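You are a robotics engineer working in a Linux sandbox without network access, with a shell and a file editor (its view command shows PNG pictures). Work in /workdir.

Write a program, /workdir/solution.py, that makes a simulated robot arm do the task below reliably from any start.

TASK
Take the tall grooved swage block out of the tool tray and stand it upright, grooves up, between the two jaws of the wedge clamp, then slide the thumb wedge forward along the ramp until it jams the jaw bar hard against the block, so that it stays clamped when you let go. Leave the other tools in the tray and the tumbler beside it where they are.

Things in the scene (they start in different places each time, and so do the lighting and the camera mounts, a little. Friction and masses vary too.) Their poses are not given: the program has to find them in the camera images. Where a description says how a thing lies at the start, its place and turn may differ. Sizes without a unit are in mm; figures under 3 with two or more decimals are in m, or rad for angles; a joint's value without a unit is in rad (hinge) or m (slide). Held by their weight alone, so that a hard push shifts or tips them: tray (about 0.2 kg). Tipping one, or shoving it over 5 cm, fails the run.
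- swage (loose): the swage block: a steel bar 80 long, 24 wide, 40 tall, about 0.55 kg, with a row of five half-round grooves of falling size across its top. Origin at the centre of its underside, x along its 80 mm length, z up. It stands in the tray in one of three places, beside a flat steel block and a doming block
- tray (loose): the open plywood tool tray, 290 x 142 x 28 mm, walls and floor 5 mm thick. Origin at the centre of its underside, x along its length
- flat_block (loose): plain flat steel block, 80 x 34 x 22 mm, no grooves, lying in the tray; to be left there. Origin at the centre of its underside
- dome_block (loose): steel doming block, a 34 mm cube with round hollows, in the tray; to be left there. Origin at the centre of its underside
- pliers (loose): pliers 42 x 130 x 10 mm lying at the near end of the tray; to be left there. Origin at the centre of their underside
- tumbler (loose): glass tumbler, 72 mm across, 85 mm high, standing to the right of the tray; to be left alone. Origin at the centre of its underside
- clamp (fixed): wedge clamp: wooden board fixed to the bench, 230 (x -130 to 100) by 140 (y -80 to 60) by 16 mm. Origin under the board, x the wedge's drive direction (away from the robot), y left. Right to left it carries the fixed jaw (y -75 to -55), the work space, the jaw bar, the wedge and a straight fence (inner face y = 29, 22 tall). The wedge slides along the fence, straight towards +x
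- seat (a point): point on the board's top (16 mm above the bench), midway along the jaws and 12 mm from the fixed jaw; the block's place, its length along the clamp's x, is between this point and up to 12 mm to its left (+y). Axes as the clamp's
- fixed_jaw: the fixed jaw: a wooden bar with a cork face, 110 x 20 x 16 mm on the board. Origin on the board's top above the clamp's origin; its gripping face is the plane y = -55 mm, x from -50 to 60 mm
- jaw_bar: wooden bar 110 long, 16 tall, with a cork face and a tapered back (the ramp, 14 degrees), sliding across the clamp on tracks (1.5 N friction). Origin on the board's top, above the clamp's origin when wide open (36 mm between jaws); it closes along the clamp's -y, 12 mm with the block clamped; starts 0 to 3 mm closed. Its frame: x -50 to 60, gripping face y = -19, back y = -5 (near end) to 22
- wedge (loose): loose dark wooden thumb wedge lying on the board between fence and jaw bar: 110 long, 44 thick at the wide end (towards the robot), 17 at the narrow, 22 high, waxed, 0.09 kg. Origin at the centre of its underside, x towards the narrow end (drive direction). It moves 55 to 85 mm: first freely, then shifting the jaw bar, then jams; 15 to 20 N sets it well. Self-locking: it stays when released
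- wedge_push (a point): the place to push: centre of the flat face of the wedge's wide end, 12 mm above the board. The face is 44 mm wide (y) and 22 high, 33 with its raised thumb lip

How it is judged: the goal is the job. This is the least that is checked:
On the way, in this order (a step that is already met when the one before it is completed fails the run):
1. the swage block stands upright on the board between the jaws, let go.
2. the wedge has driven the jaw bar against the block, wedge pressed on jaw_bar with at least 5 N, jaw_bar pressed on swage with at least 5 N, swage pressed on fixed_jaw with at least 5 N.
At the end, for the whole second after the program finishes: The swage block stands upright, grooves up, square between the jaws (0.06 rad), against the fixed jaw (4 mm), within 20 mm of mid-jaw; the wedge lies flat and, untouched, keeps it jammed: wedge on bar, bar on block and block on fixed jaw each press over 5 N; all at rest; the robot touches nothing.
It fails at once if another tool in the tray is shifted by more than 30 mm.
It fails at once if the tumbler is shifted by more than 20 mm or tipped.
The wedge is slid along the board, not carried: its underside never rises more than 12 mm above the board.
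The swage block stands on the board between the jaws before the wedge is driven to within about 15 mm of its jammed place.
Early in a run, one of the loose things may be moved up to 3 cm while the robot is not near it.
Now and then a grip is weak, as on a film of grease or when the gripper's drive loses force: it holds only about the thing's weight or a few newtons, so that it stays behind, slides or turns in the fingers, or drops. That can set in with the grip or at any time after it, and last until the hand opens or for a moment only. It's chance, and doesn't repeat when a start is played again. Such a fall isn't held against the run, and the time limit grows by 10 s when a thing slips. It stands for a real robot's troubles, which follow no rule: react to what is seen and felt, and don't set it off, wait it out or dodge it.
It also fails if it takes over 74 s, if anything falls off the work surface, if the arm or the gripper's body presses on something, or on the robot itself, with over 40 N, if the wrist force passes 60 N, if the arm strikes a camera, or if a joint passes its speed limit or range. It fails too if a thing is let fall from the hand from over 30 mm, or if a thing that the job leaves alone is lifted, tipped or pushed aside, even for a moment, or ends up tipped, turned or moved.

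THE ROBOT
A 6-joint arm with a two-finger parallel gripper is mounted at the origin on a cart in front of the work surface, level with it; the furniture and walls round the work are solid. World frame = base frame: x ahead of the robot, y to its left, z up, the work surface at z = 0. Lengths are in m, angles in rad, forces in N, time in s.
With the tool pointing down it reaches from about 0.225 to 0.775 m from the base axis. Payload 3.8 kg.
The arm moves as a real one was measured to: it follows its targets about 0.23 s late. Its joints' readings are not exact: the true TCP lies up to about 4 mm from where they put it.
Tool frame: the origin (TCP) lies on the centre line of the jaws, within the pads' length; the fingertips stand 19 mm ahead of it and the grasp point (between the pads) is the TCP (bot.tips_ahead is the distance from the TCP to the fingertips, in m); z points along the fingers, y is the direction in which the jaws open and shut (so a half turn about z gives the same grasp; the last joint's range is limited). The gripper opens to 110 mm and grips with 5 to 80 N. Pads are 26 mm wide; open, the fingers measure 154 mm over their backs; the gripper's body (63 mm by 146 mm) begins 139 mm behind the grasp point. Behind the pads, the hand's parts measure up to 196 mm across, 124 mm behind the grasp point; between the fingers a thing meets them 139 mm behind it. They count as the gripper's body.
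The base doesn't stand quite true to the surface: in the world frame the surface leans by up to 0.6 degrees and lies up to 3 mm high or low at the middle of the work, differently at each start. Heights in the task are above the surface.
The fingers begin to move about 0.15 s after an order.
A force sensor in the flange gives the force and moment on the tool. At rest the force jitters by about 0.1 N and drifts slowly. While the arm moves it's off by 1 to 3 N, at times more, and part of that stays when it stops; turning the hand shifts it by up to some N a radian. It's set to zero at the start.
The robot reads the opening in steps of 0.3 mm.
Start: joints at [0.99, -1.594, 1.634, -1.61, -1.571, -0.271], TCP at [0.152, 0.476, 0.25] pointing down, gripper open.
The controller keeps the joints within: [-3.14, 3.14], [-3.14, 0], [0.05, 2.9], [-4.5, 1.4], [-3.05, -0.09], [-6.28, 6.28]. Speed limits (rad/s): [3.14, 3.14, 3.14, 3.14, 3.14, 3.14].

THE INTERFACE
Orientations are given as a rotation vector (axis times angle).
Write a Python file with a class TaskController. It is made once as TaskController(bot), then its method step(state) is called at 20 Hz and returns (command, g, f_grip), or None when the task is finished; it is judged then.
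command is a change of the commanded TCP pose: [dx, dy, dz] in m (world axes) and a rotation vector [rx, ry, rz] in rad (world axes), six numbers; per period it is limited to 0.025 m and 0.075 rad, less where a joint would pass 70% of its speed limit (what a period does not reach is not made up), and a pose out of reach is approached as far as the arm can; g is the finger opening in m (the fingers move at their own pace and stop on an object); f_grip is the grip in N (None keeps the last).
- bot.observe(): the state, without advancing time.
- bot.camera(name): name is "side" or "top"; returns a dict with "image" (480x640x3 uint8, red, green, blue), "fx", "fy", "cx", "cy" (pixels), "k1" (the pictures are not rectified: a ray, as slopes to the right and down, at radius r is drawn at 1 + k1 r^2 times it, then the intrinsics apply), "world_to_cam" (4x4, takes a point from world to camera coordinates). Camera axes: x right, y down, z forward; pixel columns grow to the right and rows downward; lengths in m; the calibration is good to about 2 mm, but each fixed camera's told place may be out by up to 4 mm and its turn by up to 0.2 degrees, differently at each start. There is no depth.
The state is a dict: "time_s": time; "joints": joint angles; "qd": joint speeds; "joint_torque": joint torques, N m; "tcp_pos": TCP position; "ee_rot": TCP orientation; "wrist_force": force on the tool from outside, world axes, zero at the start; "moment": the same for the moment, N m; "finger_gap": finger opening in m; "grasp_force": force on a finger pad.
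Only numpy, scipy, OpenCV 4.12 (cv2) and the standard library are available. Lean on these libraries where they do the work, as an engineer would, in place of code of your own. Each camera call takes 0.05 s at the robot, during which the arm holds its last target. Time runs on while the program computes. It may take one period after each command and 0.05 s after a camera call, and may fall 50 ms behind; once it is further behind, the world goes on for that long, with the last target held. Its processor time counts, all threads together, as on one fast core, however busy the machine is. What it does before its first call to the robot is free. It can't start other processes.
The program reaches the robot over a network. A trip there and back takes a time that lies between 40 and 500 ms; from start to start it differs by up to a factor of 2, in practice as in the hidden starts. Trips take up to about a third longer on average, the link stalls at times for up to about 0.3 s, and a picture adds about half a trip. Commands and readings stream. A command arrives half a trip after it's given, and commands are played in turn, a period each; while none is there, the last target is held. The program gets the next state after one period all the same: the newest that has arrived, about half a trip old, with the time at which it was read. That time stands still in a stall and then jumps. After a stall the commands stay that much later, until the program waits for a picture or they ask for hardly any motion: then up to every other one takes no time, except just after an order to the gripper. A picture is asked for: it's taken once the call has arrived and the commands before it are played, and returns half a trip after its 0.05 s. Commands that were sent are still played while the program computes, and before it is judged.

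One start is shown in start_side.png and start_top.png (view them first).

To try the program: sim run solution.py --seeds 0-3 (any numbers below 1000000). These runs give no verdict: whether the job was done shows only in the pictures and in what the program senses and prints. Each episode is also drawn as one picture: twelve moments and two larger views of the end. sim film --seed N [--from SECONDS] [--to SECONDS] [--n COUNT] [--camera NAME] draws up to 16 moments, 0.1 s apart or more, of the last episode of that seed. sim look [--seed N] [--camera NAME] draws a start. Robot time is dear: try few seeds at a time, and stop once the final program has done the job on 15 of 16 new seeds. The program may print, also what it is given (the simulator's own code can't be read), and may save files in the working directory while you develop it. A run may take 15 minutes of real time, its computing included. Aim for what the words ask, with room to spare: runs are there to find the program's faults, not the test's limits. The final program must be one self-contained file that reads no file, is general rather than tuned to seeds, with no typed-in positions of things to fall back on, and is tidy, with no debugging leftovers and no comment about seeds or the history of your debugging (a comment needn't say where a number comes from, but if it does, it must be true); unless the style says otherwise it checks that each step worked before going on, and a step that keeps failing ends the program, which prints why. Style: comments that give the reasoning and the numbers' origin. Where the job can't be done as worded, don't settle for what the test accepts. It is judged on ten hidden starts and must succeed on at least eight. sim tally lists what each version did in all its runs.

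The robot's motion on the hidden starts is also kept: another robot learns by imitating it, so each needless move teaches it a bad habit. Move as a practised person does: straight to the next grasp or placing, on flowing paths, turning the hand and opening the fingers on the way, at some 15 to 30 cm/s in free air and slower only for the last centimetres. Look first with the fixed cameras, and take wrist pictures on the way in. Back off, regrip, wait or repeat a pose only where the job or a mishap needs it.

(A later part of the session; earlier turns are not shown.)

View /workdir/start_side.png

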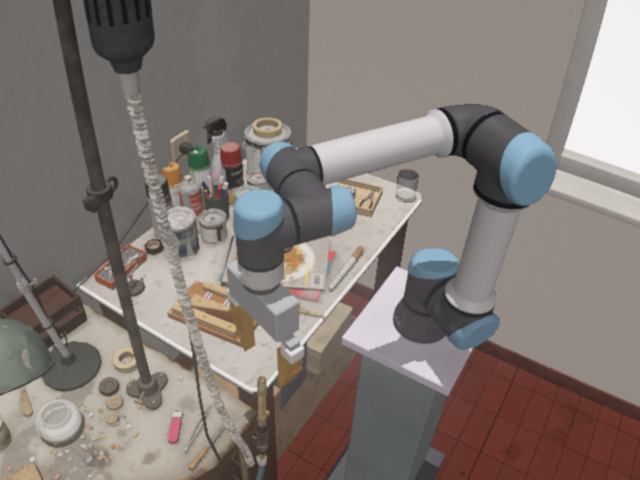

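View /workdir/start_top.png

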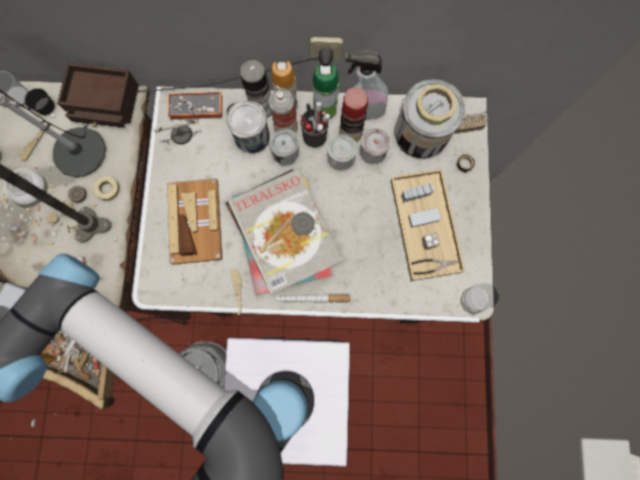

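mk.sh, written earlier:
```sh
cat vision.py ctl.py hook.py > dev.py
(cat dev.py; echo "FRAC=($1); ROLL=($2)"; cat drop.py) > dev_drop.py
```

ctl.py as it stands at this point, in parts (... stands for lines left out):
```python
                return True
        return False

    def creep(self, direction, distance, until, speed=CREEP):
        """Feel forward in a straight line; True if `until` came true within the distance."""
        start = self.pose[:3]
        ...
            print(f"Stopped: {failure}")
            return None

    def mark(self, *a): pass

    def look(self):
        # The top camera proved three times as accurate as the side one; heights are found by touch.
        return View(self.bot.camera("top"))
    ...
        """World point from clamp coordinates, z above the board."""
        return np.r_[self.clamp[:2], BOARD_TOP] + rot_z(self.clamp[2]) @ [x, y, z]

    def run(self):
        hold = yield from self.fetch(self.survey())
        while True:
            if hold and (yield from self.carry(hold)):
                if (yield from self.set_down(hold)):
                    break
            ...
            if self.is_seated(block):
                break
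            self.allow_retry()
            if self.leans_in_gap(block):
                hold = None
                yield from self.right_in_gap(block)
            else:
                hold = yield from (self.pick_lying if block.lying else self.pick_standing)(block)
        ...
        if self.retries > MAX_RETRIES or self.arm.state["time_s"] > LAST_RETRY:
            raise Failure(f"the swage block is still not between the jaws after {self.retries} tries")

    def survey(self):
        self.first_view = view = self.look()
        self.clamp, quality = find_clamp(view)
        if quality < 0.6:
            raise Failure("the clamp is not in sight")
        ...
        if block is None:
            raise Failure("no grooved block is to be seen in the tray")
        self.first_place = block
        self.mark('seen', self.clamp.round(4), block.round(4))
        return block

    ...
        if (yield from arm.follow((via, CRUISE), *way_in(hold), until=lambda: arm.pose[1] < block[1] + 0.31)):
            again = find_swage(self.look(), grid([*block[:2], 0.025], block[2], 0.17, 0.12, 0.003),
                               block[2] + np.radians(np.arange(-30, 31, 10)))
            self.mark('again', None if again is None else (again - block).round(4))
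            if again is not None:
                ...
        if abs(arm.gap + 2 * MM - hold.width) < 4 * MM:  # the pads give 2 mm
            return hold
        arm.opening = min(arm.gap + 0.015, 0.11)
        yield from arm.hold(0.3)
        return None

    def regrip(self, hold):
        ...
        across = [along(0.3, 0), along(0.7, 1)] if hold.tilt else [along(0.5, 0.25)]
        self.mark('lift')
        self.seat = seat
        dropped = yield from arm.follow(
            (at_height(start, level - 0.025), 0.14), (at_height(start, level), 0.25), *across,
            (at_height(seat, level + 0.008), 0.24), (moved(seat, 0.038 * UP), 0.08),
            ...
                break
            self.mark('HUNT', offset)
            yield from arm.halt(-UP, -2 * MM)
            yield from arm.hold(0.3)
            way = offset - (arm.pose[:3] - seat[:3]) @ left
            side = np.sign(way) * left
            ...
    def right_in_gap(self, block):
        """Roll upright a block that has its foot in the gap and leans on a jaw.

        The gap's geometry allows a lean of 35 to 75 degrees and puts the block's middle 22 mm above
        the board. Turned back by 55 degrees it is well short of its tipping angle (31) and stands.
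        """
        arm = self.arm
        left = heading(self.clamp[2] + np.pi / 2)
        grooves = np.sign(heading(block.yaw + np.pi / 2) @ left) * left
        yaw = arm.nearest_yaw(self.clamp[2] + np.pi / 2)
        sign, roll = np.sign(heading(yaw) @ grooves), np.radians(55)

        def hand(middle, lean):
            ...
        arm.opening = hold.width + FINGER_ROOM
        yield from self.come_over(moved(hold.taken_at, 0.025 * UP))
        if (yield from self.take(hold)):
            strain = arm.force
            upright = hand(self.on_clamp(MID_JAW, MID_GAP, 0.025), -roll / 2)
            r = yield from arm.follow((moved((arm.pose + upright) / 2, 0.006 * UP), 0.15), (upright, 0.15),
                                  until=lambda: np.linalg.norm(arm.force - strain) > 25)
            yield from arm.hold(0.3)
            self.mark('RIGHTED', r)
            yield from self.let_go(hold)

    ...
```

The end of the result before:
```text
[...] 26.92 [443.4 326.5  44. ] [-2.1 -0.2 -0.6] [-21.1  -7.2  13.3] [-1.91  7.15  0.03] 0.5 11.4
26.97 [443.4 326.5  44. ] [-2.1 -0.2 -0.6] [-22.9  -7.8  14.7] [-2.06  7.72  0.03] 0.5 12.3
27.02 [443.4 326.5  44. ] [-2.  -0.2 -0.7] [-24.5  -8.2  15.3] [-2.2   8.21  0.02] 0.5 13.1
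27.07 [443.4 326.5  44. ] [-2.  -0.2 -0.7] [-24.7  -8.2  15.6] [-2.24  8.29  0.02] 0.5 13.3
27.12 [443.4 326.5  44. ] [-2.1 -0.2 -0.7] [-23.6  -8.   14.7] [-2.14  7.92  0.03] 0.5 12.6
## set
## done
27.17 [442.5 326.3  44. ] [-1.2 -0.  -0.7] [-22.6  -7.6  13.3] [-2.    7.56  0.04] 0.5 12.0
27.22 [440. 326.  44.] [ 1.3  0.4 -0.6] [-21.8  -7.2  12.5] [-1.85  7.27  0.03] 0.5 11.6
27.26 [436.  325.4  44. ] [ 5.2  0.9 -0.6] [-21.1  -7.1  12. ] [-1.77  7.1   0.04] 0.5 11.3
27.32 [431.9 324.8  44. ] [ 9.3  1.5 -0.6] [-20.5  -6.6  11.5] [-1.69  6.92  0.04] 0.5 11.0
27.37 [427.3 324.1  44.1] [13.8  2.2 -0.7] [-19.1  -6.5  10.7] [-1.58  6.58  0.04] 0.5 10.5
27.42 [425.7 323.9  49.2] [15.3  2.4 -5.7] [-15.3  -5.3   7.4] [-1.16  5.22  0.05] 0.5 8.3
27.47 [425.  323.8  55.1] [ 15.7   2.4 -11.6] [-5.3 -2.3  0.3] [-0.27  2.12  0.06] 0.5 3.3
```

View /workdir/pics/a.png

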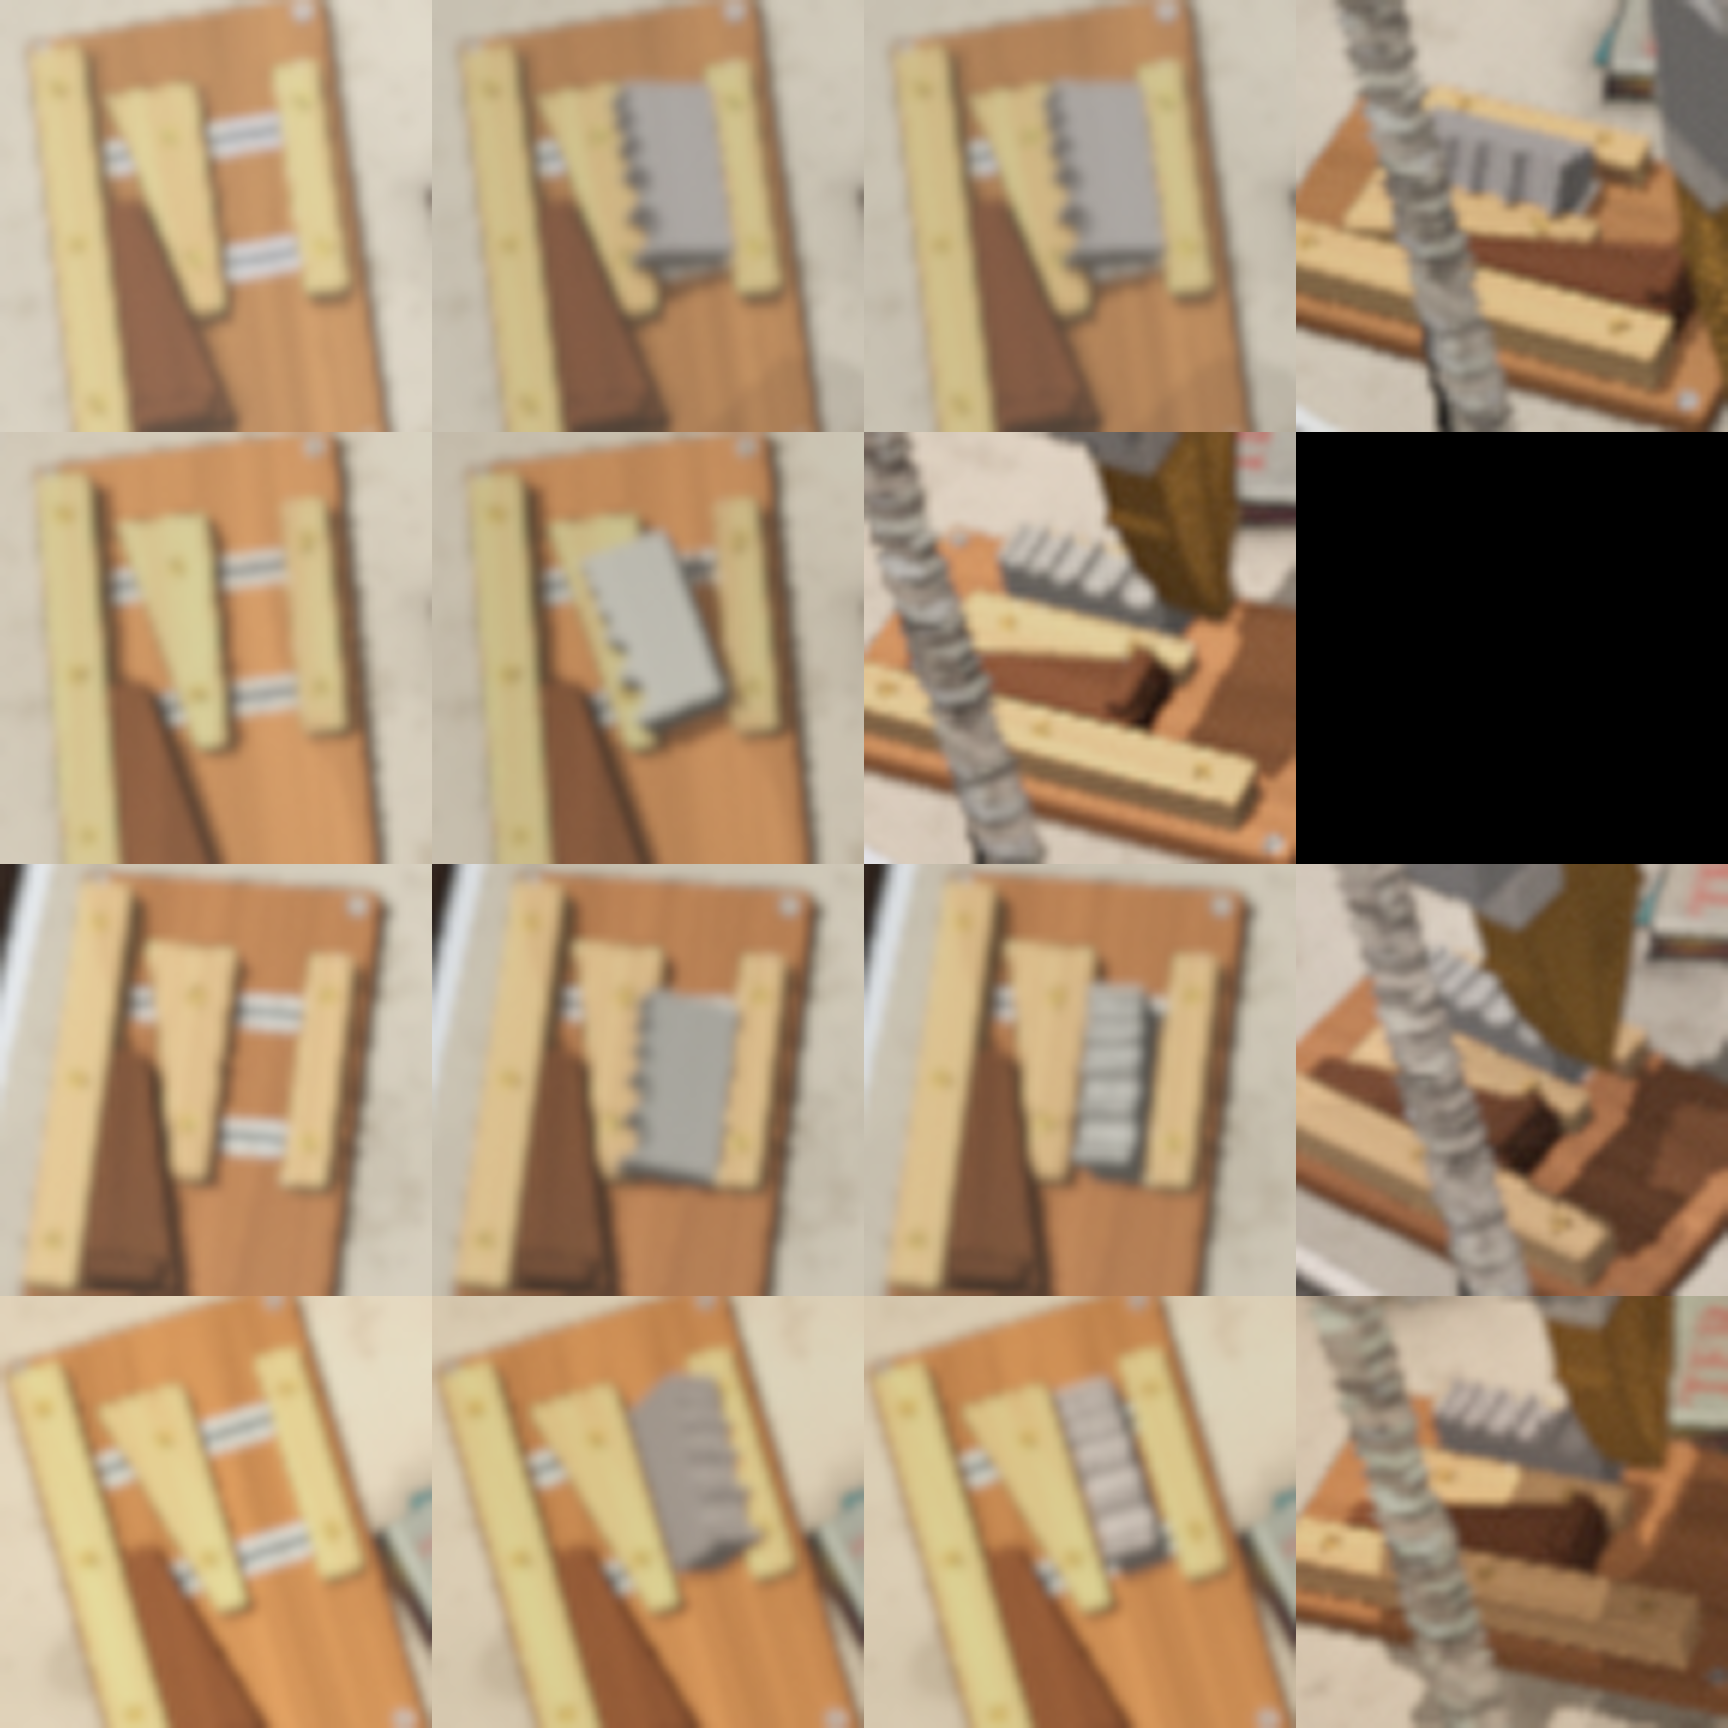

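```bash
cd /workdir; python3 - <<'E'
def rep(a,b):
    global s
    assert s.count(a)==1,a
    s=s.replace(a,b)
def between(a,b,new):
    global s
    i=s.index(a); j=s.index(b,i) if b else len(s); s=s[:i]+new+s[j:]
s=open('ctl.py').read()
between("            strain = arm.force","            yield from arm.hold(0.3)\n            self.mark('RIGHTED'",'''            upright = hand(self.on_clamp(MID_JAW, MID_GAP, 0.025), -roll / 2)
            yield from arm.comply(moved((arm.pose + upright) / 2, 0.008 * UP), upright, speed=0.18)
''')
rep("self.mark('RIGHTED', r)","self.mark('RIGHTED', arm.force.round(1))")
rep("    def creep(self",'''    def comply(self, *poses, speed):
        """Move along knots, giving way to whatever pushes back with more than 5 N."""
        zero, give = self.force, np.zeros(3)
        for pose in plan([np.r_[pose, speed] for pose in (self.pose, *poses)], 0.0, 0.0):
            force = self.force - zero
            give += (force - np.clip(force, -5, 5)) * 0.025 * MM  # half a newton's worth of stiffness a period
            yield self.send(moved(pose, give))

    def creep(self''')
rep("0.025 * MM  # half a newton's worth of stiffness a period","0.02 * MM  # relieves a fifth of the excess a period")
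rep("np.radians(55)","np.radians(65 if block.lying else 50)")
rep('''The gap's geometry allows a lean of 35 to 75 degrees and puts the block's middle 22 mm above
        the board. Turned back by 55 degrees it is well short of its tipping angle (31) and stands.''','''The gap allows a lean of 35 degrees and more, and puts the block's middle about 22 mm above
        the board. Turned back to within its tipping angle (31 degrees), the block stands by itself.''')
rep("            if self.leans_in_gap(block):\n                hold = None\n","            if self.leans_in_gap(block) and not (righted and block.lying):\n                hold, righted = None, True\n")
rep("        while True:\n","        righted = False\n        while True:\n")
rep('''    def survey(self):
''','''    def survey(self):
        """Find the clamp and the block in the first picture; returns the block's x, y and yaw."""
''')
rep('''    def run(self):
''','''    def run(self):
        """The whole job. Without a mishap the loop is passed once: carry, set down, leave."""
''')
open('ctl.py','w').write(s)
E
cat > fin.py <<'E'
import re
s=open('vision.py').read()+open('ctl.py').read()
s=s.replace("    def mark(self, *a): pass\n\n","")
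s=''.join(l for l in s.splitlines(True) if 'self.mark(' not in l)
s=s.replace("dropped = yield from arm.follow(","dropped = yield from arm.follow(")
open('solution.py','w').write(s)
E
python3 fin.py; cat solution.py; awk 'length>120' solution.py
```

```bash
cd /workdir; mv data/run_* old/; sh mk.sh 0.89,.91 .12,.14
F="grep -v -e .00.seen -e close -e lift -e again -e wedge.\[ -e drawn -e push -e away -e run$"; sim run dev_drop.py --seeds 42 | $F; sim run dev.py --seeds 44 | $F
cat > sp.py <<'E'
import pickle,sys,glob,numpy as np,cv2
log,pics,marks=pickle.load(open(sorted(glob.glob('data/run_*'))[-1],'rb'))
t=np.array([l[0]['time_s'] for l in log]); p=np.array([l[0]['tcp_pos'] for l in log]); k=np.r_[True,np.diff(t)>0]; t=t[k];p=p[k]
v=np.linalg.norm(np.diff(p,axis=0),axis=1)/np.diff(t)
im=np.full((800,1400,3),255,np.uint8)
def pl(x,y,c): cv2.polylines(im,[np.c_[x,y].astype(np.int32)],False,c,1,cv2.LINE_AA)
pl(t[1:]*70,380-v*1000,(0,0,255))
for s in range(20): pl([s*70]*2,[375,385],(0,0,0))
pl(700-p[:,1]*1300,780-p[:,2]*1300,(255,0,0)); pl(p[:,0]*1300+500,780-p[:,2]*1300,(0,150,0))
cv2.imwrite('pics/a.png',im)
E
python3 sp.py
```

View /workdir/pics/a.png

```text
"""Stand the swage block in the wedge clamp and drive the wedge home.

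The top camera finds the clamp, the wedge and the block. The block is gripped by its sides,
carried across and lowered until it touches the board; then the shut fingers slide the wedge
until it jams. Every step is checked by touch, and a block that slips is found and taken again.
"""
from collections import deque
from dataclasses import dataclass

import cv2
import numpy as np
from scipy.interpolate import BSpline
from scipy.spatial.transform import Rotation

cv2.setNumThreads(1)

MM = 1e-3
UP = np.array([0.0, 0.0, 1.0])

# Sizes from the task sheet.
SWAGE = np.array([80, 24, 40]) * MM
TRAY_FLOOR = 5 * MM
BOARD_TOP = JAW_HEIGHT = 16 * MM
MID_JAW, MID_GAP = 5 * MM, -37 * MM  # clamp x and y of the middle of the wide open jaws
PAD_HALF = 13 * MM


class Failure(Exception):
    """A step cannot be done; the message says why."""


# ---------------------------------------------------------------- geometry

def rot_z(angle):
    return Rotation.from_rotvec(angle * UP).as_matrix()


def heading(angle):
    return np.array([np.cos(angle), np.sin(angle), 0.0])


def wrap(angle, period=np.pi):
    return (angle + period / 2) % period - period / 2


def rect(x0, x1, y0, y1):
    return [(x0, y0), (x1, y0), (x1, y1), (x0, y1)]


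def prism(outline, z0, z1):
    """Four walls and the top of a prism, from an anticlockwise outline in mm."""
    low, high = np.c_[outline, [z0] * 4], np.c_[outline, [z1] * 4]
    ahead = [1, 2, 3, 0]
    return np.concatenate([np.stack([low, low[ahead], high[ahead], high], 1), [high]]) * MM


def patch(outline, z):
    return np.c_[outline, [z] * 4][None] * MM


# The board, fixed jaw, jaw bar and wedge are from the task sheet; the tracks,
# screws, thumb lip and the fence's length and thickness were measured in pictures.
BOARD = np.concatenate(
    [prism(rect(-130, 100, -80, 60), 0, 16)]
    + [patch(rect(x - h, x + h, -55, 29), 16) for x in (-25, 35) for h in (8, 2)]
    + [patch(rect(x - 4, x + 4, y - 4, y + 4), 17) for x in (-121, 91) for y in (-71, 51)])
FENCE = prism(rect(-105, 85, 29, 53), 16, 38)
FIXED_JAW = prism(rect(-50, 60, -75, -55), 16, 32)
JAW_BAR = prism([(-50, -19), (60, -19), (60, 22), (-50, -5)], 16, 32)
WEDGE = np.concatenate([prism([(0, -15), (110, 12), (110, 29), (0, 29)], 16, 38),
                        prism(rect(0, 10, -10, 24), 38, 49)])


def clamp_faces(pose, eye):
    """The clamp's faces, far to near. pose: x, y, yaw, bar's closing, x and y shift of the wedge."""
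    x, y, yaw, closing, wedge_x, wedge_y = pose
    turn = rot_z(yaw)
    parts = [FENCE, WEDGE + [wedge_x, wedge_y, 0], JAW_BAR - [0, closing, 0], FIXED_JAW]
    if (eye - [x, y, 0]) @ turn[:, 1] > 0:
        parts.reverse()
    return np.concatenate([BOARD] + parts) @ turn.T + [x, y, 0]


def swage_faces(pose):
    """The faces of the block standing in the tray. pose: x, y, yaw."""
    return prism(rect(-40, 40, -12, 12), 0, 40) @ rot_z(pose[2]).T + [*pose[:2], TRAY_FLOOR]


# ------------------------------------------------------------------ vision

class View:
    """One picture with its calibration."""

    def __init__(self, shot):
        self.image = shot["image"].astype(np.float32)
        self.rot, self.shift = shot["world_to_cam"][:3, :3], shot["world_to_cam"][:3, 3]
        self.eye = -self.rot.T @ self.shift
        self.focal = np.array([shot["fx"], shot["fy"]])
        self.centre = np.array([shot["cx"], shot["cy"]])
        self.k1 = shot["k1"]

    def project(self, points):
        q = points @ self.rot.T + self.shift
        slope = q[..., :2] / q[..., 2:]
        return slope * (1 + self.k1 * (slope**2).sum(-1, keepdims=True)) * self.focal + self.centre

    def sample(self, points):
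        """Colours seen at a 2-D array of world points."""
        return cv2.remap(self.image, self.project(points).astype(np.float32), None, cv2.INTER_LINEAR)


def grid(centre, yaw, length, width, cell):
    """A level grid of world points; rows run along the heading."""
    u, v = np.meshgrid(np.arange(-length / 2, length / 2 + cell / 2, cell),
                       np.arange(-width / 2, width / 2 + cell / 2, cell), indexing="ij")
    return np.stack([u, v, 0 * u], -1) @ rot_z(yaw).T + centre


def woodiness(colours):
    """Yellow against blue, free of brightness: high on wood, low on steel, blind to shadows."""
    return (colours[..., 0] + colours[..., 1] - 2 * colours[..., 2]) / (colours.sum(-1) + 15)


def rectangle_scores(field, cell, length, width, yaw, band):
    """At each cell, the field's mean inside a rectangle less its mean in a band around it."""
    reach = int((np.hypot(length, width) / 2 + band) / cell) + 2
    u, v = np.mgrid[-reach:reach + 1, -reach:reach + 1] * cell
    c, s = np.cos(yaw), np.sin(yaw)
    outside = np.maximum(abs(u * c + v * s) - length / 2, abs(v * c - u * s) - width / 2)
    inner = np.clip(0.5 - outside / cell, 0, 1)
    ring = np.clip(0.5 - (outside - band) / cell, 0, 1) - inner
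    kernel = inner / inner.sum() - ring / ring.sum()
    return cv2.filter2D(field.astype(np.float32), -1, kernel.astype(np.float32), borderType=cv2.BORDER_CONSTANT)


def best_rectangle(field, points, length, width, yaws, band=0.012):
    """The rectangle that stands out best in a field sampled on a grid: (score, centre, yaw)."""
    row = points[1, 0] - points[0, 0]
    cell, grid_yaw = np.linalg.norm(row), np.arctan2(row[1], row[0])
    found = []
    for yaw in yaws:
        _, score, _, (j, i) = cv2.minMaxLoc(rectangle_scores(field, cell, length, width, yaw - grid_yaw, band))
        found.append((score, points[i, j], yaw))
    return max(found, key=lambda f: f[0])


FINE = 4  # models are drawn at 4 x 4 samples a pixel, which resolves about 0.3 mm


def fit(view, model, start, steps, rounds=6, shadowed=None):
    """Fit a model's pose by drawing its faces and comparing them with the picture.

    Each face's colour is solved for by least squares, so the lighting need not be known, and
    Cauchy weights discount whatever hides the model. `steps` are the finite differences for the
    pose's numbers. `shadowed` is a background colour whose brightness is played down, so that a
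    cast shadow does not pass for a face. Returns the pose and the share of variance explained.
    """
    pose, steps = np.array(start, float), np.array(steps, float)
    outline = view.project(model(pose))
    count = len(outline) + 1
    corner = np.floor(outline.min((0, 1))).astype(int) - 7
    width, height = np.ceil(outline.max((0, 1))).astype(int) + 8 - corner
    seen = cv2.getRectSubPix(view.image, (width, height), tuple(corner + [(width - 1) / 2, (height - 1) / 2]))
    seen = seen.reshape(-1, 3)
    if shadowed is not None:
        along = (shadowed / np.linalg.norm(shadowed)).astype(np.float32)
        seen = seen - 0.8 * np.outer(seen @ along, along)
    pixel = np.arange(height * FINE)[:, None] // FINE * width + np.arange(width * FINE) // FINE

    def labels(at):
        uv = view.project(model(at))
        a, b = uv[:, 2] - uv[:, 0], uv[:, 3] - uv[:, 1]
        vertices = np.round(((uv - corner + 0.5) * FINE - 0.5) * 16).astype(np.int32)
        canvas = np.zeros((height * FINE, width * FINE), np.uint8)
        for face in np.flatnonzero(a[:, 0] * b[:, 1] < a[:, 1] * b[:, 0]):
            cv2.fillConvexPoly(canvas, vertices[face], int(face) + 1, cv2.LINE_8, 4)
        return canvas

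    def blur(picture):
        return cv2.GaussianBlur(picture, (5, 5), 0.8).reshape(len(seen), -1)

    def draw(at, colours):
        return blur(cv2.resize(colours.take(labels(at), 0), (width, height), interpolation=cv2.INTER_AREA))

    weight = np.ones(len(seen), np.float32)
    for _ in range(rounds):
        cover = np.bincount((pixel * count + labels(pose)).ravel(), minlength=len(seen) * count)
        cover = cover.reshape(height, width, count).astype(np.float32) / FINE**2
        near = cv2.dilate((cover[..., 0] < 0.9).astype(np.uint8), np.ones((7, 7), np.uint8)).ravel()
        cover = blur(cover)
        for _ in range(2):
            mean = np.average(seen, 0, weight * near)
            weighted = cover.T * (weight * near)
            colours = np.linalg.solve(weighted @ cover + 0.02 * np.eye(count), weighted @ seen + 0.02 * mean)
            colours = colours.astype(np.float32)
            miss = seen - cover @ colours
            error = (miss**2).sum(1)
            weight = 1 / (1 + error / (8 * np.median(error[near > 0]) + 1e-3))
        root = np.sqrt(weight * near)[:, None]
        slopes = np.stack([((draw(pose + d, colours) - draw(pose - d, colours)) * root).ravel() / 2
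                           for d in np.diag(steps)], 1)
        move = np.linalg.lstsq(slopes, (miss * root).ravel(), rcond=0.02)[0]
        pose += np.clip(1.3 * move, -3, 3) * steps
    spread = ((seen - mean) ** 2).sum(1)
    return pose, 1 - (error @ (weight * near)) / (spread @ (weight * near))


BENCH = grid([0.46, -0.07, 0.02], 0.0, 0.48, 1.02, 0.006)  # the part of the bench within reach
GROOVED = 0.007  # groove contrast: measured 0.014 and more on the grooves, up to 0.003 on plain steel


def bench_wood(view):
    wood = woodiness(view.sample(BENCH))
    return wood - np.median(wood)


def find_wedge(view, x, y, yaw):
    """Clamp x of the wedge's wide end: the dark stretch beside the fence."""
    lane = grid(np.array([x, y, 0.038]) + rot_z(yaw) @ [-0.03, 0.018, 0], yaw, 0.26, 0.006, 0.002)
    light = view.sample(lane).mean((1, 2))
    return -0.16 + 0.002 * np.argmin(np.convolve(light, np.ones(55), "valid"))


def fit_clamp(view, x, y, yaw):
    start = [x, y, yaw, 1.5 * MM, find_wedge(view, x, y, yaw), 0]
    return fit(view, lambda pose: clamp_faces(pose, view.eye), start, [MM, MM, 0.01, MM, MM, MM])


def find_clamp(view):
    """The clamp's pose and the quality of its fit, starting from the most wooden rectangle of its size."""
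    _, centre, yaw = best_rectangle(np.clip(bench_wood(view), 0, 0.25), BENCH, 0.23, 0.14,
                                    np.radians(np.arange(-60, 61, 5)))
    around = grid(centre, 0.0, 0.3, 0.3, 0.003)
    _, centre, yaw = best_rectangle(np.clip(woodiness(view.sample(around)), 0, 0.3), around, 0.233, 0.144,
                                    yaw + np.radians(np.arange(-4, 5, 2)))
    x, y, _ = centre + rot_z(yaw) @ [0.015, 0.010, 0]  # from the board's middle to the clamp's origin
    return fit_clamp(view, x, y, yaw)


def find_tray(view, clamp):
    """Centre and yaw of the tray: the plywood rectangle away from the clamp."""
    wood = bench_wood(view)
    pale = np.where(wood < 0.3, np.clip(wood, 0, 0.13), 0)  # stronger yellows are print, not plywood
    pale[np.linalg.norm(BENCH[..., :2] - clamp[:2], axis=-1) < 0.17] = 0
    _, centre, yaw = best_rectangle(pale, BENCH, 0.29, 0.142, np.radians(np.arange(-90, 90, 5)))
    return centre, yaw


def groove_contrast(view, x, y, yaw, top):
    """Ripple of the brightness along a bar's top, as a share of its mean."""
    light = view.sample(grid([x, y, top], yaw, 0.064, 0.010, 0.002)).mean((1, 2))
    return np.median(abs(light[3:] - light[:-3])) / light.mean()


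def find_swage(view, floor, yaws):
    """The grooved one of the steel bars on a stretch of the tray's floor: (x, y, yaw), or None."""
    colours = view.sample(floor)
    wood = np.median(colours, (0, 1))
    steel = woodiness(wood) - woodiness(colours)
    for _ in range(3):
        _, at, yaw = best_rectangle(steel, floor, 0.082, 0.034, yaws, 0.009)
        offset = (floor - at) @ rot_z(yaw)
        steel[(abs(offset[..., 0]) < 0.046) & (abs(offset[..., 1]) < 0.023)] = 0
        pose, quality = fit(view, swage_faces, [*at[:2], yaw], [MM, MM, 0.02], rounds=5, shadowed=wood)
        if quality > 0.6 and groove_contrast(view, *pose, TRAY_FLOOR + SWAGE[2]) > GROOVED:
            return pose
    return None


@dataclass
class Fallen:
    """The block as seen after a mishap. What it rests on is not known, so its middle is only a ray."""
    seen_at: np.ndarray
    eye: np.ndarray
    yaw: float  # if it is not upright, its grooves face its left
    lying: bool  # a plain side is up
    width: float  # of its outline: 28 to 34 mm if upright

    def middle(self, z):
        return self.seen_at + (self.eye - self.seen_at) * (z - self.seen_at[2]) / (self.eye[2] - self.seen_at[2])


def find_fallen(view, first_view, first_place, near):
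    """Find the block near a point, as steel that the first picture did not show there."""
    on_block = grid([*first_place[:2], TRAY_FLOOR + SWAGE[2]], first_place[2], 0.06, 0.012, 0.003)
    steel = np.median(woodiness(first_view.sample(on_block)))

    def evidence(points):
        now, before = view.sample(points), first_view.sample(points)
        shade = np.clip((now * before).sum(-1) / ((before**2).sum(-1) + 1), 0.4, 1)  # a shadow is no change
        changed = np.clip(np.linalg.norm(now - shade[..., None] * before, axis=-1) / 5 - 0.4, 0, 1)
        offset = abs((points - [*first_place[:2], 0]) @ rot_z(first_place[2]))
        changed[(offset[..., 0] < 0.044) & (offset[..., 1] < 0.018)] = 1  # there it was steel before as well
        grey_below = np.maximum(steel + 0.07, woodiness(before) - 0.05)  # against wood, a tinge does not matter
        return changed * np.clip((grey_below - woodiness(now)) / 0.03, 0, 1)

    area = grid([*near[:2], 0.025], 0.0, 0.26, 0.36, 0.004)
    _, at, yaw = best_rectangle(evidence(area), area, 0.084, 0.038, np.radians(np.arange(0, 180, 10)))
    area = grid(at, yaw, 0.13, 0.10, 0.002)
    field, yaws = evidence(area), yaw + np.radians(np.arange(-12, 13, 3))
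    score, at, yaw, width = max(((*best_rectangle(field, area, 0.084, width, yaws, 0.008), width)
                                 for width in (0.028, 0.034, 0.040, 0.046)), key=lambda found: found[0])
    if score < 0.3:
        raise Failure("the swage block is not to be seen near where it was lost")
    # Unless it stands upright, the grooves bite into the face from one side: 8 to 16 mm off its middle.
    strip = view.sample(grid(at, yaw, 0.068, 0.032, 0.002))
    ripple = np.linalg.norm(strip[:-6] - 2 * strip[3:-3] + strip[6:], axis=-1).mean(0)
    right, left = ripple[:5].sum(), ripple[-5:].sum()
    grooves_seen = groove_contrast(view, *at[:2], yaw, at[2]) > GROOVED
    if not grooves_seen and (width < 0.033 or max(right, left) < 1.4 * min(right, left)):
        raise Failure("the swage block has fallen so that its grooves cannot be seen")
    return Fallen(at, view.eye, yaw + (np.pi if right > left else 0), not grooves_seen, width)


# ------------------------------------------------------------------ motion
# A hand pose is (x, y, z, yaw, tilt): the pads' width lies along the heading `yaw`, the jaws
# open across it, and `tilt` leans the hand's body towards that heading.

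PERIOD = 0.05
CRUISE = 0.30  # m/s in free air
ACCEL = 0.7  # m/s^2
TURN_RADIUS = np.array([0.26, 0.45])  # m of path that a rad of yaw or tilt counts as: keeps the joints slow

# The arm is stiff (measured: 12 N/mm down, 9 N/mm sideways) and reacts 0.2 s late, so contacts are
< truncated lines 325-555 >
...              block[2] + np.radians(np.arange(-30, 31, 10)))
            if again is not None:
                hold = self.upright_hold(*again, TRAY_FLOOR)
            yield from arm.follow(*way_in(hold), start_speed=CRUISE, end_speed=REACH_IN)
        return (yield from self.take(hold, look_at_wedge=True))

    def take(self, hold, look_at_wedge=False):
        """Come down the last centimetres and close; returns the hold, or None if the block is not in it."""
        arm = self.arm
        blocked = arm.resistance(-UP)
        if (yield from arm.follow((hold.taken_at, REACH_IN), until=lambda: blocked() > 6, start_speed=REACH_IN)):
            yield from arm.halt(-UP, -0.005)
            return None
        yield from arm.hold(0.1)
        # Held by its ends, a block on its side needs the firm grip so as not to swing.
        arm.opening, arm.grip = 0.0, FIRM_GRIP if hold.tilt else GRIP
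        yield from arm.hold(PERIOD)
        if look_at_wedge:  # it too may have been moved, and the arm is now clear of the clamp
            view = self.look()
            clamp, quality = fit_clamp(view, *self.clamp[:3])
            if quality > 0.8:
                self.clamp[3:] = clamp[3:]
        yield from arm.hold(1.0, until=lambda: arm.state["grasp_force"] > 0.8 * arm.grip or arm.gap < 0.01)
        if abs(arm.gap + 2 * MM - hold.width) < 4 * MM:  # the pads give 2 mm
            return hold
        arm.opening = min(arm.gap + 0.015, 0.11)
        yield from arm.hold(0.3)
        return None

    def regrip(self, hold):
        """The block stayed behind, centred by the first grip: open and go straight down again."""
        arm = self.arm
        arm.opening = hold.width + FINGER_ROOM
        yield from arm.follow((moved(hold.taken_at, 0.045 * UP), 0.15), (moved(hold.taken_at, 0.028 * UP), 0.05),
                              end_speed=REACH_IN)
        return (yield from self.take(hold))

    def lost(self, hold):
        """Watch the grip: squeeze harder if it weakens, and tell whether the block is gone."""
        arm = self.arm
        if arm.state["grasp_force"] < 0.75 * arm.grip and arm.grip < FIRM_GRIP:
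            arm.grip = FIRM_GRIP
        return arm.gap < hold.width - 0.008

    def carry(self, hold):
        """Lift the block and bring it to just above the jaws; False if it is lost on the way."""
        arm = self.arm
        if hold.tilt:  # lean over the fixed jaw, away from the wedge and the fence
            yaw = arm.nearest_yaw(self.clamp[2] - np.sign(hold.tilt) * np.pi / 2, 2 * np.pi)
        else:
            yaw = arm.nearest_yaw(self.clamp[2] + hold.by_ends * np.pi / 2)
        mid_gap = MID_GAP - self.clamp[3] / 2
        start, seat = arm.pose, np.r_[self.on_clamp(MID_JAW, mid_gap + hold.aside, hold.rise), yaw, hold.tilt]
        level = max(CARRY_HEIGHT + hold.rise, start[2] + 0.04)

        def along(share, turned):
            pose = at_height(start + share * (seat - start), level)
            return np.r_[pose[:3], start[3] + turned * (yaw - start[3]), 0], CRUISE

        # A leaning hand turns while it passes through the vertical, an upright one mostly after the tray.
        across = [along(0.3, 0), along(0.7, 1)] if hold.tilt else [along(0.5, 0.25)]
        self.seat = seat
        dropped = yield from arm.follow(
            (at_height(start, level - 0.025), 0.14), (at_height(start, level), 0.25), *across,
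            (at_height(seat, level + 0.008), 0.24), (moved(seat, 0.038 * UP), 0.08),
            (moved(seat, (JAW_HEIGHT + 0.008) * UP), 0.05), until=lambda: self.lost(hold), end_speed=CREEP)
        return not dropped

    def set_down(self, hold):
        """Lower the block into the gap and let go; True if touch shows that it stands on the board."""
        arm = self.arm
        left = heading(self.clamp[2] + np.pi / 2)
        seat = self.seat
        yield from arm.hold(0.15)
        load = arm.resistance(-UP)

        def lower(force, speed=CREEP):
            """Lower until the block is borne with this force; returns the height above the seat."""
            yield from arm.creep(-UP, arm.pose[2] - seat[2] + 0.010, lambda: load() > force or self.lost(hold), speed)
            height = arm.tcp[2] - seat[2]
            yield from arm.halt(-UP)
            return height

        on_board = 9 * MM  # between the board (1 mm higher than foreseen on average) and the top of the jaws
        height = yield from lower(TOUCH)
        if height > on_board and not self.lost(hold):
            height = yield from lower(12.0, CREEP / 2)  # helps to level a block that has turned in the fingers
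        # Still high: it is either on top of a jaw or hanging low in the fingers. Feel to each side:
        # on a jaw it then finds the gap, and in the gap it meets a jaw's face.
        for offset in np.array([7, -7, -13, 13]) * MM:
            if height <= on_board or self.lost(hold):
                break
            yield from arm.halt(-UP, -2 * MM)
            yield from arm.hold(0.3)
            way = offset - (arm.pose[:3] - seat[:3]) @ left
            side = np.sign(way) * left
            wall = arm.resistance(side)
            yield from arm.creep(side, abs(way) - CREEP_LEAD, lambda: wall() > TOUCH)
            yield from arm.hold(0.3, until=lambda: wall() > TOUCH)
            in_gap = wall() > TOUCH
            if in_gap:
                yield from arm.halt(side, -3 * MM)
            height = yield from lower(TOUCH)
            if in_gap:
                break
        seated = height <= on_board and not self.lost(hold)
        yield from self.let_go(hold)
        return seated

    def let_go(self, hold):
        self.arm.opening = hold.width + 0.016
        yield from self.arm.hold(0.8, until=lambda: self.arm.gap > hold.width + 0.004)

    def search(self):
        """Find the block after a mishap, from where the arm stood for the first picture.

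        With the arm's shadow as it was then, grey steel can be told from the grey bench.
        """
        arm = self.arm
        near = arm.tcp - [0, 0.03, 0]  # the loss is felt late, when the hand has gone on a little
        clear = np.r_[self.start_pose[:3], arm.nearest_yaw(self.start_pose[3]), 0]
        up = at_height(arm.pose, max(arm.pose[2] + 0.02, 0.15))
        yield from arm.follow((up, 0.2), (off_base((up + clear) / 2), CRUISE), (clear, CRUISE))
        yield from arm.hold(0.35)
        block = find_fallen(self.look(), self.first_view, self.first_place, near)
        return block

    def in_clamp_frame(self, point):
        return (point - self.on_clamp(0, 0, 0)) @ rot_z(self.clamp[2])

    def is_over_gap(self, block, reach_along, reach_across):
        along, across, _ = self.in_clamp_frame(block.middle(BOARD_TOP + (JAW_HEIGHT + SWAGE[2]) / 2))
        return (abs(along - MID_JAW) < reach_along and abs(across - MID_GAP) < reach_across
                and abs(wrap(block.yaw - self.clamp[2])) < 0.2)

    def is_seated(self, block):
        return not block.lying and block.width < 0.037 and self.is_over_gap(block, 0.014, 0.009)

    def leans_in_gap(self, block):
        return block.width > 0.037 and self.is_over_gap(block, 0.04, 0.012)

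    def come_over(self, pose):
        """From the looking place to a pose, arriving from above."""
        arm = self.arm
        via = np.r_[(arm.pose[:2] + pose[:2]) / 2, 0.2, pose[3], 0]
        yield from arm.follow((off_base(via), CRUISE), (moved(pose, 0.07 * UP), 0.25),
                              (moved(pose, 0.015 * UP), 0.08), (pose, 0.05), end_speed=CREEP)

    def feel_top(self, block, offset, yaw, tilt):
        """The level of the fallen block's top, or None, by a touch of the shut fingers.

        `offset` leads from the point of the fingers that touches to the TCP.
        """
        arm = self.arm
        height = SWAGE[1] if block.lying else SWAGE[2]
        along, across, _ = self.in_clamp_frame(block.seen_at)
        on_board = -0.14 < along < 0.11 and -0.09 < across < 0.07
        rests_at_most = 0.046 if on_board else 0.028  # the fence (38 mm) or the magazines (20 mm), and a margin
        over = np.r_[block.middle(height)[:2], rests_at_most + height, yaw, tilt] + np.r_[offset, 0, 0]
        arm.opening = 0.0
        yield from self.come_over(over)
        yield from arm.hold(0.25)
        load = arm.resistance(-UP)
        touched = yield from arm.creep(-UP, rests_at_most + 0.010, lambda: load() > TOUCH)
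        top = arm.tcp[2] - offset[2]
        yield from arm.halt(-UP, -5 * MM)
        yield from arm.hold(0.15)
        return top if touched else None

    def open_round(self, hold):
        self.arm.opening = hold.width + FINGER_ROOM
        yield from self.arm.hold(0.8, until=lambda: self.arm.gap > hold.width + FINGER_ROOM / 2)

    def pick_standing(self, block):
        """Take an upright block by its sides or, if something beside it stops a finger, by its ends."""
        arm = self.arm
        top = yield from self.feel_top(block, self.tips * UP, arm.nearest_yaw(block.yaw), 0)
        if top is None:
            return None
        x, y, _ = block.middle(top - SWAGE[2] / 2)
        for by_ends in (False, True):
            hold = self.upright_hold(x, y, block.yaw, top - SWAGE[2], by_ends)
            if by_ends:
                yield from arm.follow((at_height(arm.pose, top + self.tips + 0.025), 0.12),
                                      (moved(hold.taken_at, 0.043 * UP), 0.25), (moved(hold.taken_at, 0.028 * UP), 0.05))
            yield from self.open_round(hold)
            if (yield from self.take(hold)):
                return hold
        return None

    def pick_lying(self, block):
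        """Take a block that lies on its side by its ends, leaning over its grooves.

        A quarter turn about the jaws' axis then stands it up, with the hand leaning the other way.
        """
        grooves = heading(block.yaw + np.pi / 2)
        for lean in np.radians([45, 38, 30, 22]):  # less, if the wrist (0.4 m up the hand) would be out of reach
            if 0.28 < np.linalg.norm(block.seen_at + 0.4 * np.sin(lean) * grooves) < 0.72:
                break
        yaw = self.arm.nearest_yaw(block.yaw + np.pi / 2)
        sign = np.sign(heading(yaw) @ grooves)
        tips_to_tcp = self.tips * (np.sin(lean) * grooves + np.cos(lean) * UP)
        low_corner_to_tips = PAD_HALF * (np.sin(lean) * UP - np.cos(lean) * grooves)
        top = yield from self.feel_top(block, low_corner_to_tips + tips_to_tcp, yaw, sign * lean)
        if top is None:
            return None
        # The tips go 7 mm to the grooved side of the block's middle, so that they clear the jaws
        # once it is upright, and their low corner 8 mm under it, which is 4 mm off the ground.
        tcp = 0.007 * grooves + (low_corner_to_tips[2] - 0.008) * UP + tips_to_tcp
        hold = Hold(np.r_[block.middle(top - SWAGE[1] / 2) + tcp, yaw, sign * lean], SWAGE[0],
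                    rise=SWAGE[2] / 2 + tcp @ grooves, aside=-tcp[2], tilt=sign * (lean - np.pi / 2))
        yield from self.open_round(hold)
        return (yield from self.take(hold))

    def right_in_gap(self, block):
        """Roll upright a block that has its foot in the gap and leans on a jaw.

        The gap allows a lean of 35 degrees and more, and puts the block's middle about 22 mm above
        the board. Turned back to within its tipping angle (31 degrees), the block stands by itself.
        """
        arm = self.arm
        left = heading(self.clamp[2] + np.pi / 2)
        grooves = np.sign(heading(block.yaw + np.pi / 2) @ left) * left
        yaw = arm.nearest_yaw(self.clamp[2] + np.pi / 2)
        sign, roll = np.sign(heading(yaw) @ grooves), np.radians(65 if block.lying else 50)

        def hand(middle, lean):
            """The pose with the fingertips 8 mm short of the block's middle, so that they clear the jaws."""
            return np.r_[middle + (0.008 + self.tips) * (np.sin(lean) * grooves + np.cos(lean) * UP), yaw, sign * lean]

        hold = Hold(hand(block.middle(BOARD_TOP + 0.022), roll / 2), SWAGE[0], rise=0.0)
        arm.opening = hold.width + FINGER_ROOM
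        yield from self.come_over(moved(hold.taken_at, 0.025 * UP))
        if (yield from self.take(hold)):
            upright = hand(self.on_clamp(MID_JAW, MID_GAP, 0.025), -roll / 2)
            yield from arm.comply(moved((arm.pose + upright) / 2, 0.008 * UP), upright, speed=0.18)
            yield from arm.hold(0.3)
            yield from self.let_go(hold)

    def drive_wedge(self):
        """With the shut fingers' flat side, slide the wedge along the fence until it jams."""
        arm = self.arm
        forward = heading(self.clamp[2])
        yaw = arm.nearest_yaw(self.clamp[2])

        def pushing(wedge_x, above=0.0):
            return np.r_[self.on_clamp(wedge_x - PAD_HALF, PUSH_LANE, PUSH_HEIGHT + self.tips + above), yaw, 0]

        def shut_when_clear():
            if arm.pose[2] > clear_height:
                arm.opening = 0.0

        behind = self.clamp[4] - 0.018
        clear_height = BOARD_TOP + SWAGE[2] + self.tips + 0.017
        rise = [(moved(arm.pose, 0.055 * UP), 0.16)] if arm.pose[2] < clear_height else []
        yield from arm.follow(*rise, (pushing(behind, 0.068), 0.27), (pushing(behind, 0.02), 0.12),
                              (pushing(behind), 0.08), (pushing(behind + 0.012), 0.07),
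                              until=shut_when_clear, end_speed=0.07)
        push = arm.resistance(forward)
        # Sliding the bar and the block takes 3 N; the jam is looked for from 9 mm before its place.
        yield from arm.follow((pushing(JAM - 0.009), 0.07), until=lambda: push() > 8, start_speed=0.07, end_speed=CREEP)
        for _ in range(8):
            left_to_go = (pushing(JAM + 0.016)[:3] - arm.pose[:3]) @ forward
            if not (yield from arm.creep(forward, left_to_go, lambda: push() > 7, speed=0.011)):
                raise Failure("the wedge ran past the place where it should jam on the block")
            yield from arm.halt(forward, SET_FORCE / 7000)
            yield from arm.hold(0.3)
            if push() > 7:
                yield from arm.creep(forward, 0.003, lambda: push() > SET_FORCE, speed=0.002)
            if push() > SET_FORCE:
                break
        force, short = push(), (pushing(JAM)[:3] - arm.tcp) @ forward
        # Part from the wedge before rising, or friction would lift it.
        back = moved(arm.pose, -0.02 * forward)
        yield from arm.follow((moved(arm.pose, -0.012 * forward), 0.08), (back, 0.12), (moved(back, 0.07 * UP), 0.2))
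        yield from arm.hold(0.3)
        if force < SET_FORCE or short > 0.014:
            raise Failure(f"the wedge stopped {short / MM:.0f} mm short of its place, under {force:.0f} N")
        print(f"Clamped: the wedge was set with {force:.0f} N.")
                                      (moved(hold.taken_at, 0.043 * UP), 0.25), (moved(hold.taken_at, 0.028 * UP), 0.05))
```

```text
seed 42: ran (30.12 s, 0.28 s of it while the program computed)
  peaks (forces smoothed over 0.04 s; joint_speed as a share of its limit): {'wrist_N': 17.71, 'joint_speed': 0.36}
  printed:
    5.90 gripped 0.021924 33.8675799547309
    8.60 FORCED 0.89 -0.14
    8.95 WEAK 0.12533982982859015
    9.05 down
    9.20 touch 39.0 0.1
    9.25 release False
    12.20 FOUND [0.515 0.276 0.025] 0.35 True [0.509 0.239 0.093]
    12.20 over gap? 0.0059 -0.035 0.09 0.046
    16.25 gripped 0.077778 30.000310130417347
    19.65 RIGHTED [-1.6  4.  -2.5]
    22.60 FOUND [0.523 0.281 0.025] 3.42 False [0.513 0.23  0.065]
    22.60 over gap? 0.0151 -0.033 0.02 0.034
    27.13 jam 7.7
    27.48 set 17.1
    27.48 done 17.1 0.4
    Clamped: the wedge was set with 17 N.
    /workdir/data/run_15749057012.pkl
seed 44: ran (19.11 s, 0.33 s of it while the program computed)
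  peaks (forces smoothed over 0.04 s; joint_speed as a share of its limit): {'wrist_N': 22.52, 'joint_speed': 0.45}
  printed:
    6.05 gripped 0.021924 29.966507021118787
    9.10 down
    11.85 touch -4.9 12.8
    11.90 release True
    16.15 jam 8.3
    16.50 set 16.4
    16.50 done 16.4 0.0
    Clamped: the wedge was set with 16 N.
    /workdir/data/run_15777197796.pkl
```

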